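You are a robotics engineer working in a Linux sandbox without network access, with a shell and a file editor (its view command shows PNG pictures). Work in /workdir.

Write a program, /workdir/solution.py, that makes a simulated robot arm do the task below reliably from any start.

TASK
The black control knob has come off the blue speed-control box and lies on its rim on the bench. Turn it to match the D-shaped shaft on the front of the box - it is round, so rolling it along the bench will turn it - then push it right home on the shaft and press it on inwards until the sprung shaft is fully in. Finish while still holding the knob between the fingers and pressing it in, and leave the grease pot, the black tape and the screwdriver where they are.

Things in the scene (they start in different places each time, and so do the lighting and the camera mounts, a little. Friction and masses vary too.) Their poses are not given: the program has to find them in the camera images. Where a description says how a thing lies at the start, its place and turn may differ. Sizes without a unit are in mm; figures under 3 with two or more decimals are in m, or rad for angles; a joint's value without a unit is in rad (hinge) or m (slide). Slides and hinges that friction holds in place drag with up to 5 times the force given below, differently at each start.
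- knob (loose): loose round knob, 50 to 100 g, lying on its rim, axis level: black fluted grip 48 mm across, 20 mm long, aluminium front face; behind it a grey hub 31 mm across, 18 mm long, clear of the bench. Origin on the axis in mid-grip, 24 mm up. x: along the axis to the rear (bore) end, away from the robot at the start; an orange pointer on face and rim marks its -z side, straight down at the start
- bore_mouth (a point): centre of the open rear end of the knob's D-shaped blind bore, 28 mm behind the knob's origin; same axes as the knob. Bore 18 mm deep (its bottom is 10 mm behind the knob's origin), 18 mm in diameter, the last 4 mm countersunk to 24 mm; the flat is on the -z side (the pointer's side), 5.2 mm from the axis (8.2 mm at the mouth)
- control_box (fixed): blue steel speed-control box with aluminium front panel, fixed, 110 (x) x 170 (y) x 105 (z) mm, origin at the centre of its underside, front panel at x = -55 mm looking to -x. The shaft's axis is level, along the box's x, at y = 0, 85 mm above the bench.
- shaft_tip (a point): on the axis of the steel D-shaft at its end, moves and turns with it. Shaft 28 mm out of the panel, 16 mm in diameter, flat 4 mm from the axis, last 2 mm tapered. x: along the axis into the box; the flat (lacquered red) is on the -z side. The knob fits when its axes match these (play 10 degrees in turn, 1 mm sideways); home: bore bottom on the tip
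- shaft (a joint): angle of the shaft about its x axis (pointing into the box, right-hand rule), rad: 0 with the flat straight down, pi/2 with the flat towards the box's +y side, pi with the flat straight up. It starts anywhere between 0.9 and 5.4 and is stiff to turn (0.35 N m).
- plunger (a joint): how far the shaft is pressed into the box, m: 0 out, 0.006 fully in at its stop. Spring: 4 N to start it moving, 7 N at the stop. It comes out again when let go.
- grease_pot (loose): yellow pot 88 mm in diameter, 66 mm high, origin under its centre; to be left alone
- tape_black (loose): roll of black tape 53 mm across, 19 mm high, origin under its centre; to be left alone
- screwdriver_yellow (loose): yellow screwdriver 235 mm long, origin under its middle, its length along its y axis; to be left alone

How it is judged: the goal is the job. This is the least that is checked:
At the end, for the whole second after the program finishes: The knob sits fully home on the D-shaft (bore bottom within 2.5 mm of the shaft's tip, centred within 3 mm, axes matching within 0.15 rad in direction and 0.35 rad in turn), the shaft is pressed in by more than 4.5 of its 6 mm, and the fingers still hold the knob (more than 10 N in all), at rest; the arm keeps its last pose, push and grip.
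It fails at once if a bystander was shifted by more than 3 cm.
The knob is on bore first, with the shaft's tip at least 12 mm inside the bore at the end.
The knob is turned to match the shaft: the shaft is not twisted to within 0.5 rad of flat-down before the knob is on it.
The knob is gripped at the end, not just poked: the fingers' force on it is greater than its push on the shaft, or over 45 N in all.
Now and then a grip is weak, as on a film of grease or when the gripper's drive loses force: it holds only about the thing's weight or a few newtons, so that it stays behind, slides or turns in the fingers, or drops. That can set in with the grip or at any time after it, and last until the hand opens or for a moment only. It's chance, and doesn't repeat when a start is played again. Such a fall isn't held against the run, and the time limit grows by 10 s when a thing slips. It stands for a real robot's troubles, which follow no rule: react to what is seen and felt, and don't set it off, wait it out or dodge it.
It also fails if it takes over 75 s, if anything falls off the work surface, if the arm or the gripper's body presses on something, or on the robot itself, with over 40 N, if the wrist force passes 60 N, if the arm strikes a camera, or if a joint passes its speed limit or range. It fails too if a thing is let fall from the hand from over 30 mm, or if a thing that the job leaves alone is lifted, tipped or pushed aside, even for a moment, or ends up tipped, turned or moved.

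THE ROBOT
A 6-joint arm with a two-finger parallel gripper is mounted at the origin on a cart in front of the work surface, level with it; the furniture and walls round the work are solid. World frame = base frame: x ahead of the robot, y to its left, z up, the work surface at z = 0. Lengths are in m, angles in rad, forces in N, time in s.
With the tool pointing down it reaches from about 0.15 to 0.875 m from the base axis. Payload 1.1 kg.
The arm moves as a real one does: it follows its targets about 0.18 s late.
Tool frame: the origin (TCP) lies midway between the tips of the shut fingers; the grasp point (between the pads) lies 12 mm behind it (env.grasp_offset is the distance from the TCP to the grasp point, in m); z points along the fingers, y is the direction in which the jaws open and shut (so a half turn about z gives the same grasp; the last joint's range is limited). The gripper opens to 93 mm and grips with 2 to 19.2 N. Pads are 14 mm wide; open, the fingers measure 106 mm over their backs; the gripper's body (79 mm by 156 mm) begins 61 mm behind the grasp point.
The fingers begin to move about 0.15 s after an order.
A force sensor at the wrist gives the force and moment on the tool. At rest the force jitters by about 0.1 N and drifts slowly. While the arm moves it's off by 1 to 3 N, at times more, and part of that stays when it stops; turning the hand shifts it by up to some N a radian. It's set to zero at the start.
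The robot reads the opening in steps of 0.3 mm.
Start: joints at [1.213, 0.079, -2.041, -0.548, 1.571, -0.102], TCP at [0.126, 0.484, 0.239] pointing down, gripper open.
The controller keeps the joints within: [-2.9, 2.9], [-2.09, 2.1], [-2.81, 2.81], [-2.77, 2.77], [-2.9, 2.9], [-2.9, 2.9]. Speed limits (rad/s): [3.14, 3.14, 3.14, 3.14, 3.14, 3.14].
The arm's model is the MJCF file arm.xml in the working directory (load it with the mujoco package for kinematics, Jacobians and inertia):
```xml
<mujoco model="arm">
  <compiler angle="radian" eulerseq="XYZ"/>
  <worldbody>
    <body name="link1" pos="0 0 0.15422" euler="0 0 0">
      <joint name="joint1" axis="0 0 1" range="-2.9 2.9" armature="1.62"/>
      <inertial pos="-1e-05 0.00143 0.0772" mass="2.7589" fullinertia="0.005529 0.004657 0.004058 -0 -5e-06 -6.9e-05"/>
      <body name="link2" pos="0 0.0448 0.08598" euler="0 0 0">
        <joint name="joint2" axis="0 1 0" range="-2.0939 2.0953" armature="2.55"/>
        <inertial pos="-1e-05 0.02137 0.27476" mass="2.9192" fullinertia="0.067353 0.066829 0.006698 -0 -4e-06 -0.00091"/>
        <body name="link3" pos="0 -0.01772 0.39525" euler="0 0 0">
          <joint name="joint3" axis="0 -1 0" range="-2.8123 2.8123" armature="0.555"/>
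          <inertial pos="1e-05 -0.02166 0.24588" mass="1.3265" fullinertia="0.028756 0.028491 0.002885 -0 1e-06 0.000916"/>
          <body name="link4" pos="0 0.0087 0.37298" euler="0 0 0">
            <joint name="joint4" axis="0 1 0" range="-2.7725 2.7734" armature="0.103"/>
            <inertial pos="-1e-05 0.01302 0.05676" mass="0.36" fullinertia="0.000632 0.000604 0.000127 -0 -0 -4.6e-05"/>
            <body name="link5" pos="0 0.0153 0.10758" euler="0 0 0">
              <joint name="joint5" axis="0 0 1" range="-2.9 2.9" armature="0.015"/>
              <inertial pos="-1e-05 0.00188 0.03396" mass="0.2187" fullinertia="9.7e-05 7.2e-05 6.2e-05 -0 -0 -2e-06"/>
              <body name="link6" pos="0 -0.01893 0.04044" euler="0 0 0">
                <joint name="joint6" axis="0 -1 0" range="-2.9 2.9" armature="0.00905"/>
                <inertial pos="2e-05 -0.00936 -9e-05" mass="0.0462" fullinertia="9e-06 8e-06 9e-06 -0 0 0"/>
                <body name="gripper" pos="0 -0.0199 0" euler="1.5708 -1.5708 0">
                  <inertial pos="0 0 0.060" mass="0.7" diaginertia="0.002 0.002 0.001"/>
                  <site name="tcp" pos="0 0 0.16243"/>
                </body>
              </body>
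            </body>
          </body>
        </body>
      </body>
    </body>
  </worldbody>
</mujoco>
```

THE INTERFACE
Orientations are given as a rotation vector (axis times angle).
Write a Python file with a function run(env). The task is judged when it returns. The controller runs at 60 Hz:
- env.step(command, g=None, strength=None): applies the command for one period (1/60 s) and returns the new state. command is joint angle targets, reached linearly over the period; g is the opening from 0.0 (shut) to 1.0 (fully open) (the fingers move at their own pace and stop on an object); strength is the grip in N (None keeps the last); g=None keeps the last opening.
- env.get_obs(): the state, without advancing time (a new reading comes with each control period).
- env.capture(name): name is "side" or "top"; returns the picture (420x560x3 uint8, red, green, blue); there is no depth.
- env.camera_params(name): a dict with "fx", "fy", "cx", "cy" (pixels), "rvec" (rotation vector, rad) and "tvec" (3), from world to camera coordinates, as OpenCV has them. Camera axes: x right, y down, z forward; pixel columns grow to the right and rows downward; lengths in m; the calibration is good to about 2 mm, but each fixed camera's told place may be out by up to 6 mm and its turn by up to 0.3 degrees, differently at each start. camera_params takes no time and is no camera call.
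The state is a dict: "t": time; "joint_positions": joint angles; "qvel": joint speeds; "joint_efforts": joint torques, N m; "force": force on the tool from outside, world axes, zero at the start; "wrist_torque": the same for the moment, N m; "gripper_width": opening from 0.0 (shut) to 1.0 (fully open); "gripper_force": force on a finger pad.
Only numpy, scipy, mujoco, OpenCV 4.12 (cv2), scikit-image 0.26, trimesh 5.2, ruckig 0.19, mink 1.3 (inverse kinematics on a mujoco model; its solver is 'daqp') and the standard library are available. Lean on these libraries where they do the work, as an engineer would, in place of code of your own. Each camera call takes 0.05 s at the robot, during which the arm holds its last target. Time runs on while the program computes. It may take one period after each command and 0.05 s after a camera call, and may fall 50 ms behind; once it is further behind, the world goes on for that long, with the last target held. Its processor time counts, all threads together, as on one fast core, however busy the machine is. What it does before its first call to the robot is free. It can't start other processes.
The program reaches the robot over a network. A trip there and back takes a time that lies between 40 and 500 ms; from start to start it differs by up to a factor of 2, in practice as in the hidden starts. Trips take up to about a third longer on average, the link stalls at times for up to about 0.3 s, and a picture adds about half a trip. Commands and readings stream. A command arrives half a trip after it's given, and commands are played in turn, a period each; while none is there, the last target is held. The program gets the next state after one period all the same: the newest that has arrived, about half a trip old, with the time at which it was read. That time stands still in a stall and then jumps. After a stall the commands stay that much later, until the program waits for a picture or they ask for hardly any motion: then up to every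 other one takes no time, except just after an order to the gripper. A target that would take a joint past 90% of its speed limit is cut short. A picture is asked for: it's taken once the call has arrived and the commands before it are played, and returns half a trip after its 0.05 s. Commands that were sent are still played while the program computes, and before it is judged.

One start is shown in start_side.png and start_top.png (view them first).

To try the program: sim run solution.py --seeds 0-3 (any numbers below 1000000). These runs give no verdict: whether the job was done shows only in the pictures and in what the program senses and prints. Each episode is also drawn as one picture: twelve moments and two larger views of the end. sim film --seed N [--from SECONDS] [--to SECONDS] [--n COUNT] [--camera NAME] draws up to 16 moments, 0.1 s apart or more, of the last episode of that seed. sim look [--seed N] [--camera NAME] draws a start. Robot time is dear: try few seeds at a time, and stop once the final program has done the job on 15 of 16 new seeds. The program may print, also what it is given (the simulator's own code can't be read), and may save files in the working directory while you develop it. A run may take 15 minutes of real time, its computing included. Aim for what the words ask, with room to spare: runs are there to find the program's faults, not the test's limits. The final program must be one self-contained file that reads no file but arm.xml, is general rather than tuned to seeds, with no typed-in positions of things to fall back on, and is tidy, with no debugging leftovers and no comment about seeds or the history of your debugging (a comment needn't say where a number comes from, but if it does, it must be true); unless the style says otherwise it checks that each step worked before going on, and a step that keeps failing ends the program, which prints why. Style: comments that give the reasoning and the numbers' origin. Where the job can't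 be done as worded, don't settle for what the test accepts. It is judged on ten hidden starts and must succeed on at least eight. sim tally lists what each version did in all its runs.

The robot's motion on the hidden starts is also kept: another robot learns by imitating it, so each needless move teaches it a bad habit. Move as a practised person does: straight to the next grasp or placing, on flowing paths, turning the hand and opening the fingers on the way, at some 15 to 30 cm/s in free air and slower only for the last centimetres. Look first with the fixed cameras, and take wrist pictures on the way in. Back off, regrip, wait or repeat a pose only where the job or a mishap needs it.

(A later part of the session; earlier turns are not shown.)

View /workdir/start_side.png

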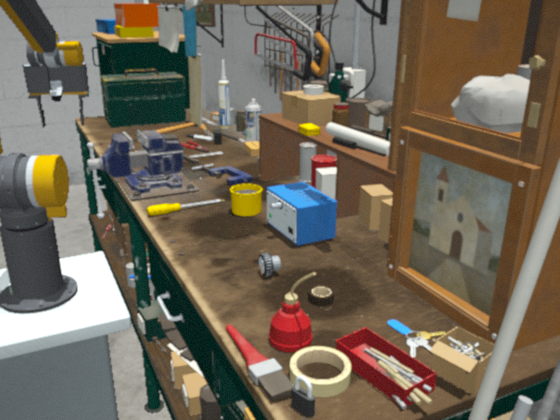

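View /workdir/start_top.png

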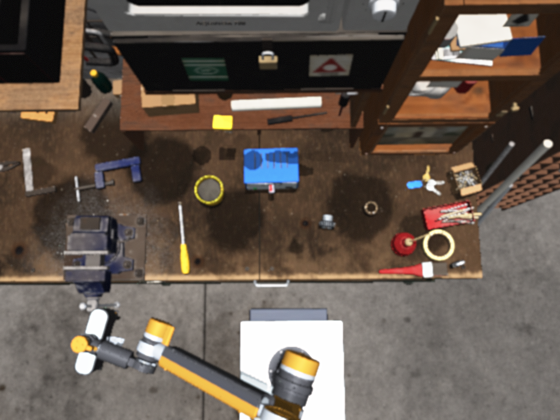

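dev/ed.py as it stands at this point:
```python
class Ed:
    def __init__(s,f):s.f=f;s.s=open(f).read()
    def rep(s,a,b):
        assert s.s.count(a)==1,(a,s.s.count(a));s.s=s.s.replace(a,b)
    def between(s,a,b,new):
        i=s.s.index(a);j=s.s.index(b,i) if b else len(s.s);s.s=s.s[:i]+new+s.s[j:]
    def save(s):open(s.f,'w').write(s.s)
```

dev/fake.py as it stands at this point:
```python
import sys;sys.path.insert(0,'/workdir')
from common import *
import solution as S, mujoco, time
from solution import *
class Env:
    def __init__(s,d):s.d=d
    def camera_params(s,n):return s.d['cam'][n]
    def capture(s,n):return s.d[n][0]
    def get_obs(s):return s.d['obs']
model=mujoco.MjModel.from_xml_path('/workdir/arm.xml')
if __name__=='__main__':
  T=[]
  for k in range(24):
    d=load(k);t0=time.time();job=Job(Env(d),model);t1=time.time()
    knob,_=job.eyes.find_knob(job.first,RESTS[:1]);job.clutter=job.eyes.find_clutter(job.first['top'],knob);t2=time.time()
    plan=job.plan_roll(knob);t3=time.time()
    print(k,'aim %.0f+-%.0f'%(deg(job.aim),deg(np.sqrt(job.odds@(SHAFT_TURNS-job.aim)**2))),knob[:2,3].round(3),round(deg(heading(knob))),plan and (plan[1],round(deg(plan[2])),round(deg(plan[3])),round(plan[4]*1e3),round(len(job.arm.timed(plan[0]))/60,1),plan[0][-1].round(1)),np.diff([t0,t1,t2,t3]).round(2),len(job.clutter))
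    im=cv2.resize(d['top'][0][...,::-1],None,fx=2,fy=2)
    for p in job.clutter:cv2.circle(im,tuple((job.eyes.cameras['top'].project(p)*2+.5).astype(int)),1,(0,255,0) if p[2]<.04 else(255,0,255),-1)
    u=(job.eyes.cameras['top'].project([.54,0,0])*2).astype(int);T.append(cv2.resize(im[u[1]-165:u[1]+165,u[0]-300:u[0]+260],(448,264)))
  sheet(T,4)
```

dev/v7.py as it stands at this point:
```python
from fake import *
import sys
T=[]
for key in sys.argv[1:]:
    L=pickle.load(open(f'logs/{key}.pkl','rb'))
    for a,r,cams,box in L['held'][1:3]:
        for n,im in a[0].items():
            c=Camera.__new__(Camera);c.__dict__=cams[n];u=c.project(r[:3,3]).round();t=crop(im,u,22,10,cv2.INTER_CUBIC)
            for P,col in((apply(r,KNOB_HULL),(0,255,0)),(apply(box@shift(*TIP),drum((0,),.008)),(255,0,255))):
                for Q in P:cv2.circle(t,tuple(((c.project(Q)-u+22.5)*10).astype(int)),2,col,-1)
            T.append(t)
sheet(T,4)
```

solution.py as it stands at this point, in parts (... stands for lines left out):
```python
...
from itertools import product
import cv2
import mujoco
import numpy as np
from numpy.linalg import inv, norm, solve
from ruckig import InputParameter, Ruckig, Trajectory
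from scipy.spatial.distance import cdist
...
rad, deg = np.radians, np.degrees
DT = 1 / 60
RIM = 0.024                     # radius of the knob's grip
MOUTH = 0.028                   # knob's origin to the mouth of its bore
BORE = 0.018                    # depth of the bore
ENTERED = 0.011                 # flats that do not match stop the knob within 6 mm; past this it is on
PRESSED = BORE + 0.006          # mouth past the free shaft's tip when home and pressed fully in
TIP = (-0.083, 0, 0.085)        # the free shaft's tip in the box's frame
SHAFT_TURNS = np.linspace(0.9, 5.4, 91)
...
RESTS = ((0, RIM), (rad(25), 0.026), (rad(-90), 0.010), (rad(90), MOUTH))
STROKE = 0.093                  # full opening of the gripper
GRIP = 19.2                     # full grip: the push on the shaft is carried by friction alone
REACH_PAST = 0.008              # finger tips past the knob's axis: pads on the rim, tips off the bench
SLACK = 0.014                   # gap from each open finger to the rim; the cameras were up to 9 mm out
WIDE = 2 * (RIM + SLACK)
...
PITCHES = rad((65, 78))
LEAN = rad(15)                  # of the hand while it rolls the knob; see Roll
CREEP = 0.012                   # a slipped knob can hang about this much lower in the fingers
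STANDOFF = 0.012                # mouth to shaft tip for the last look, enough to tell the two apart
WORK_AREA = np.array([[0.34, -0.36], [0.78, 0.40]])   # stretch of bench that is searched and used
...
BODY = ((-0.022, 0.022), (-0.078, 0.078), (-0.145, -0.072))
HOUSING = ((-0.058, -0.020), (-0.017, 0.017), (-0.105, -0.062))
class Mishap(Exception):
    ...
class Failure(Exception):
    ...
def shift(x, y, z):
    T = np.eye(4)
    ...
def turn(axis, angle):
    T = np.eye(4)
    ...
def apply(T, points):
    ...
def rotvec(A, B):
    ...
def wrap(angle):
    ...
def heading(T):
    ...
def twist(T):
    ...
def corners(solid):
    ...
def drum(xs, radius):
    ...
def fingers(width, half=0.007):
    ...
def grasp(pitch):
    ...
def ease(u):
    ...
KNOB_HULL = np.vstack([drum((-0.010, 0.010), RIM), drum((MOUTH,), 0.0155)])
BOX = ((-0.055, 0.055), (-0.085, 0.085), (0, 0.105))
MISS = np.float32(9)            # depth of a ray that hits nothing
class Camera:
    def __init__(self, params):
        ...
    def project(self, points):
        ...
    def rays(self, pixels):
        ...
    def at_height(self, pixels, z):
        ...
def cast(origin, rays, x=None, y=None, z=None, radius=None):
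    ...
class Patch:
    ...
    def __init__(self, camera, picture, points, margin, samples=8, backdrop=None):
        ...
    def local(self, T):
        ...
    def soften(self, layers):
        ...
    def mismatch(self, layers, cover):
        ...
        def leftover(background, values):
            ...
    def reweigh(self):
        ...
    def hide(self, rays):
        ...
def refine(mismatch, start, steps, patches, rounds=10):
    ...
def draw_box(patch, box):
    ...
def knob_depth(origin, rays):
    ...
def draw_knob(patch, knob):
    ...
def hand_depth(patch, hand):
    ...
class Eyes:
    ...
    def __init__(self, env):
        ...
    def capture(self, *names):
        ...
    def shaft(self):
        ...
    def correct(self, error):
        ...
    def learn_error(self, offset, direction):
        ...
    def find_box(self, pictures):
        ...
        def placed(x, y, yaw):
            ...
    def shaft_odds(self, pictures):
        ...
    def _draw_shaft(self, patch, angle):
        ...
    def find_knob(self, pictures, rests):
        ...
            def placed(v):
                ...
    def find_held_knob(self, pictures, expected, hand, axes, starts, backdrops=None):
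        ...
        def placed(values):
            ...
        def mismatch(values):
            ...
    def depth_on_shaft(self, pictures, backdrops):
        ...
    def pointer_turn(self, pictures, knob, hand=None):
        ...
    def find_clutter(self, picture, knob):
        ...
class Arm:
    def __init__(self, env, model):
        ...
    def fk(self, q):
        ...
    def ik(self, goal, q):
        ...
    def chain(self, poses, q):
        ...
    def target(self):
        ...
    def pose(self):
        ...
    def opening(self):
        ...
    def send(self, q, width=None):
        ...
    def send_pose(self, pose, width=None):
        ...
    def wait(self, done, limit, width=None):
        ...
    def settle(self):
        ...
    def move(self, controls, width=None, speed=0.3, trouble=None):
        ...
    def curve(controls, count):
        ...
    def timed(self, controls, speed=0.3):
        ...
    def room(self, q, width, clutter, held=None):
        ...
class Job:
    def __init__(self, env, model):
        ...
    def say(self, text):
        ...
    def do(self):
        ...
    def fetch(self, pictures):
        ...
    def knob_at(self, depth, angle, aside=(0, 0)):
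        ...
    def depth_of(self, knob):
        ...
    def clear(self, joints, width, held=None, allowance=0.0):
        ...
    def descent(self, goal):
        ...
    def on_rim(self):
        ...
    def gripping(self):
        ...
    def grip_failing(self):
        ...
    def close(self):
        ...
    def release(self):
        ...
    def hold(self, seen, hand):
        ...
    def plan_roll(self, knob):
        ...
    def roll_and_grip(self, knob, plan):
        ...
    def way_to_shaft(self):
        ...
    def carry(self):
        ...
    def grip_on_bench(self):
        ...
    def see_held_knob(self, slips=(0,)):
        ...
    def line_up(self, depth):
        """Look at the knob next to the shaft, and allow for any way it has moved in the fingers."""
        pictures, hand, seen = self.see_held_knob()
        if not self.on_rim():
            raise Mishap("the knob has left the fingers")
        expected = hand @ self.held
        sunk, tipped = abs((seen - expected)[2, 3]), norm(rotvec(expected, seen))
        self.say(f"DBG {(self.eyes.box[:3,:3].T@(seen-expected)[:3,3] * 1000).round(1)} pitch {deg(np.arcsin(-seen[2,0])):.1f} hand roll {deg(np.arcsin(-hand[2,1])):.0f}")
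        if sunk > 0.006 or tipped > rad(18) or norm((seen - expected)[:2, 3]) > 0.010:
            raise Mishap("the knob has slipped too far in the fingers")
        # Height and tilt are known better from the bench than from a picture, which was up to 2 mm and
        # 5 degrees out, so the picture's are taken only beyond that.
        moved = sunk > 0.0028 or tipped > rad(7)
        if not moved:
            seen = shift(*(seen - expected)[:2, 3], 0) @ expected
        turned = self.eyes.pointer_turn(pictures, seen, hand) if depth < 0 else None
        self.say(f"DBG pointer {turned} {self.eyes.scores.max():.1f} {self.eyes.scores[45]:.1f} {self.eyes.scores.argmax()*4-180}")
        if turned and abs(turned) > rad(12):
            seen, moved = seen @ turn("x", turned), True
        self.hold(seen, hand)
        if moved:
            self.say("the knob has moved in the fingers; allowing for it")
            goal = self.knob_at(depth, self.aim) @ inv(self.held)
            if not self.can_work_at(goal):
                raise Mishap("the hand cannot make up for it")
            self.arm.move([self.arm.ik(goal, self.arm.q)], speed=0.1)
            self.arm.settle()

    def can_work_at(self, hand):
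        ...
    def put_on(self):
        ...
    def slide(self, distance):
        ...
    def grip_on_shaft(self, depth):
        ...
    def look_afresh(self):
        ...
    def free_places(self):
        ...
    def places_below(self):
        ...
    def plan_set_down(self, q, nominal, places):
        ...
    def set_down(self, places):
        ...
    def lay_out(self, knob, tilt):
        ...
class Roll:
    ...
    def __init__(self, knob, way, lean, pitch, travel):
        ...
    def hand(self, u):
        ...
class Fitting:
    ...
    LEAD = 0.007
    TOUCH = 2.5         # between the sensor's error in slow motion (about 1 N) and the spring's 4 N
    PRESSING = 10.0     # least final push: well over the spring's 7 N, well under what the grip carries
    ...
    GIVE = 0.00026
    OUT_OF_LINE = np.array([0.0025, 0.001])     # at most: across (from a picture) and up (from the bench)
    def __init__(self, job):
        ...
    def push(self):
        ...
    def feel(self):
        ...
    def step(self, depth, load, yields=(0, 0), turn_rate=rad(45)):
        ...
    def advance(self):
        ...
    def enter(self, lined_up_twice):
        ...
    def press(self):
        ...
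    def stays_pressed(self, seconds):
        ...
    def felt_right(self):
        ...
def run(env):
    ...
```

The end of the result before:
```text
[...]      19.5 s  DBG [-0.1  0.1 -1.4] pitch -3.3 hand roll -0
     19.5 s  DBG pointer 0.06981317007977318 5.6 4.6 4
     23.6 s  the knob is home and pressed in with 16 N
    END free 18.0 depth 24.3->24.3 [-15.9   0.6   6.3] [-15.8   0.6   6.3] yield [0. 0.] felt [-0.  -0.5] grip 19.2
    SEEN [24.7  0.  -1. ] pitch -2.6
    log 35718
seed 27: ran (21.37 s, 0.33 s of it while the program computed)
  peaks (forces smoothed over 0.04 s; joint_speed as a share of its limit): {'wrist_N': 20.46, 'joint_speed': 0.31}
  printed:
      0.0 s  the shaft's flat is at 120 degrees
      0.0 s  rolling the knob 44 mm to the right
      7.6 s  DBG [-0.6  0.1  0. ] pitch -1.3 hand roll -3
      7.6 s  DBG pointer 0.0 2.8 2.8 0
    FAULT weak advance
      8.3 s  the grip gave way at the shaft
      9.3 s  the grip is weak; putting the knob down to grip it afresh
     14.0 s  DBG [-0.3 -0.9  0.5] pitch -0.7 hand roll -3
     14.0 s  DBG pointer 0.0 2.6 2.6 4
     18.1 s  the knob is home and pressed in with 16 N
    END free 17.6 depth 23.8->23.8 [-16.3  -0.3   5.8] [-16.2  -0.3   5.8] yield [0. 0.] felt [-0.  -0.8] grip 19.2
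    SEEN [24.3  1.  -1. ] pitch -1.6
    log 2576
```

```bash
cd /workdir; python - <<'E'
import sys;sys.path.insert(0,'dev')
from ed import Ed
e=Ed('solution.py')
e.rep("""so the picture's are taken only beyond that.
        moved = sunk > 0.0028 or tipped > rad(7)""","""so the picture's are taken only beyond that. Left on the shaft it always droops.
        moved = sunk > 0.0028 or tipped > rad(7) or depth > 0""")
e.save()
E
cat > dev/topple.py <<'E'

_fetch=Job.fetch;_fk=Eyes.find_knob
def _k(self,*a):
    r=_fk(self,*a);print('FOUND',r[0][:3,3].round(3),'axis',r[0][:3,0].round(2),deg(r[1]));return r
Eyes.find_knob=_k
def _t(self,pictures):
    if pictures is not self.first:return _fetch(self,pictures)
    knob,_=self.eyes.find_knob(pictures,RESTS[:1]);self.clutter=self.eyes.find_clutter(pictures['top'],knob);a=self.arm
    a.move(self.descent(knob@grasp(rad(P0))),WIDE);self.close()
    L=shift(.45,-.02,0)@turn('z',rad(YAW))
    a.move(a.chain([shift(0,0,.05)@a.target,shift(0,0,.07)@L@grasp(rad(P1)),shift(0,0,Z)@L@grasp(rad(P1))],a.q));a.settle()
    a.wait(lambda:False,.8,.09);raise Mishap('toppled on purpose')
Job.fetch=_t
E
f(){ (cat solution.py dev/wrap.py dev/topple.py; echo "P0,P1,YAW,Z=$1,$2,$3,$4") > dev/f_$5.py; sim run dev/f_$5.py --seeds $5 | grep -v "^1 run\|DBG"; }
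f 120 62 0 .028 28; f 65 92 20 .030 29; f 55 128 0 .034 30; f 90 90 -100 .025 31
```

```text
seed 28: ran (42.63 s, 1.18 s of it while the program computed)
  peaks (forces smoothed over 0.04 s; joint_speed as a share of its limit): {'wrist_N': 23.28, 'joint_speed': 0.48}
  printed:
      0.0 s  the shaft's flat is at 193 degrees
    FOUND [ 0.489 -0.04   0.024] axis [0.99 0.12 0.  ] 0.0
      7.4 s  toppled on purpose
    FOUND [ 0.437 -0.01   0.024] axis [ 1.   -0.05  0.  ] 0.0
     10.2 s  the knob cannot be rolled as it lies; laying it out in front of the box
    FOUND [0.517 0.14  0.026] axis [ 0.87  0.26 -0.42] 25.0
     19.6 s  the knob cannot be rolled as it lies; laying it out in front of the box
    FOUND [0.494 0.132 0.024] axis [0.96 0.29 0.  ] 0.0
     28.7 s  rolling the knob 49 mm to the left
     39.5 s  the knob is home and pressed in with 12 N
    END free 17.9 depth 24.1->24.1 [-12.5  -2.1   3.2] [-12.5  -2.2   3.2] yield [-0.  0.] felt [ 0.4 -0.8] grip 19.2
    SEEN [23.9  1.5 -0.1] pitch 4.6
    log 32671
seed 28 drawn, picture: /workdir/pics/film_56_28.png
seed 29: ran (42.39 s, 0.94 s of it while the program computed)
  peaks (forces smoothed over 0.04 s; joint_speed as a share of its limit): {'wrist_N': 17.49, 'joint_speed': 0.44}
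  printed:
      0.0 s  the shaft's flat is at 68 degrees
    FOUND [ 0.45  -0.065  0.024] axis [ 0.95 -0.32  0.  ] 0.0
      7.5 s  toppled on purpose
    FOUND [ 0.449 -0.018  0.026] axis [ 0.83  0.37 -0.42] 25.0
     10.1 s  the knob cannot be rolled as it lies; laying it out in front of the box
    FOUND [0.448 0.025 0.024] axis [0.97 0.26 0.  ] 0.0
     22.3 s  rolling the knob 21 mm to the right
     38.5 s  the knob is seen 24 of 24 mm in
     38.8 s  the knob is home and pressed in with 15 N
    END free 12.3 depth 23.4->23.4 [-15.1  -1.5   4.5] [-15.1  -1.5   4.6] yield [-3.   0.2] felt [-1.3  0.2] grip 19.2
    SEEN [24.   2.1  0. ] pitch -0.9
    log 36803
seed 29 drawn, picture: /workdir/pics/film_57_29.png
seed 30: stopped at 5.33 s: the force at the wrist passed 60 N (5.33 s, 0.23 s of it while the program computed)
  peaks (forces smoothed over 0.04 s; joint_speed as a share of its limit): {'wrist_N': 61.65, 'joint_speed': 0.46}
  printed:
      0.0 s  the shaft's flat is at 146 degrees
    FOUND [0.431 0.086 0.024] axis [ 0.93 -0.38  0.  ] 0.0
seed 30 drawn, picture: /workdir/pics/film_58_30.png
seed 31: ran (37.48 s, 1.03 s of it while the program computed)
  peaks (forces smoothed over 0.04 s; joint_speed as a share of its limit): {'wrist_N': 23.96, 'joint_speed': 0.48}
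  printed:
      0.0 s  the shaft's flat is at 307 degrees
    FOUND [ 0.479 -0.201  0.024] axis [ 0.98 -0.19  0.  ] 0.0
      8.4 s  toppled on purpose
    FOUND [ 0.454 -0.012  0.024] axis [-0.17 -0.99  0.  ] 0.0
     11.3 s  the knob cannot be rolled as it lies; laying it out in front of the box
    FOUND [ 0.504 -0.075  0.024] axis [0.98 0.19 0.  ] 0.0
     22.7 s  rolling the knob 14 mm to the left
     34.2 s  the knob is home and pressed in with 20 N
    END free 17.3 depth 23.6->23.6 [-20.2  -0.2   9.1] [-20.2  -0.    9. ] yield [0. 0.] felt [ 0.1 -0.5] grip 19.2
    SEEN [22.7 -2.1  1.1] pitch 2.5
    log 26627
seed 31 drawn, picture: /workdir/pics/film_59_31.png
```

View /workdir/pics/film_56_28.png

```bash
cd /workdir; cat > dev/v9.py <<'E'
from fake import *
import sys
T=[]
for key in sys.argv[1:]:
    L=pickle.load(open(f'logs/{key}.pkl','rb'))
    for n,i,im in L['pics'][2:12]:
        u=Camera(L['cam'][n]).project([.48,.05,.02]);t=crop(im,u,60,3,cv2.INTER_CUBIC);cv2.putText(t,f'{key} {i}',(5,20),0,.6,(0,255,0));T.append(t)
sheet(T,5)
E
python dev/v9.py 32671 36803
```

View /workdir/z.png

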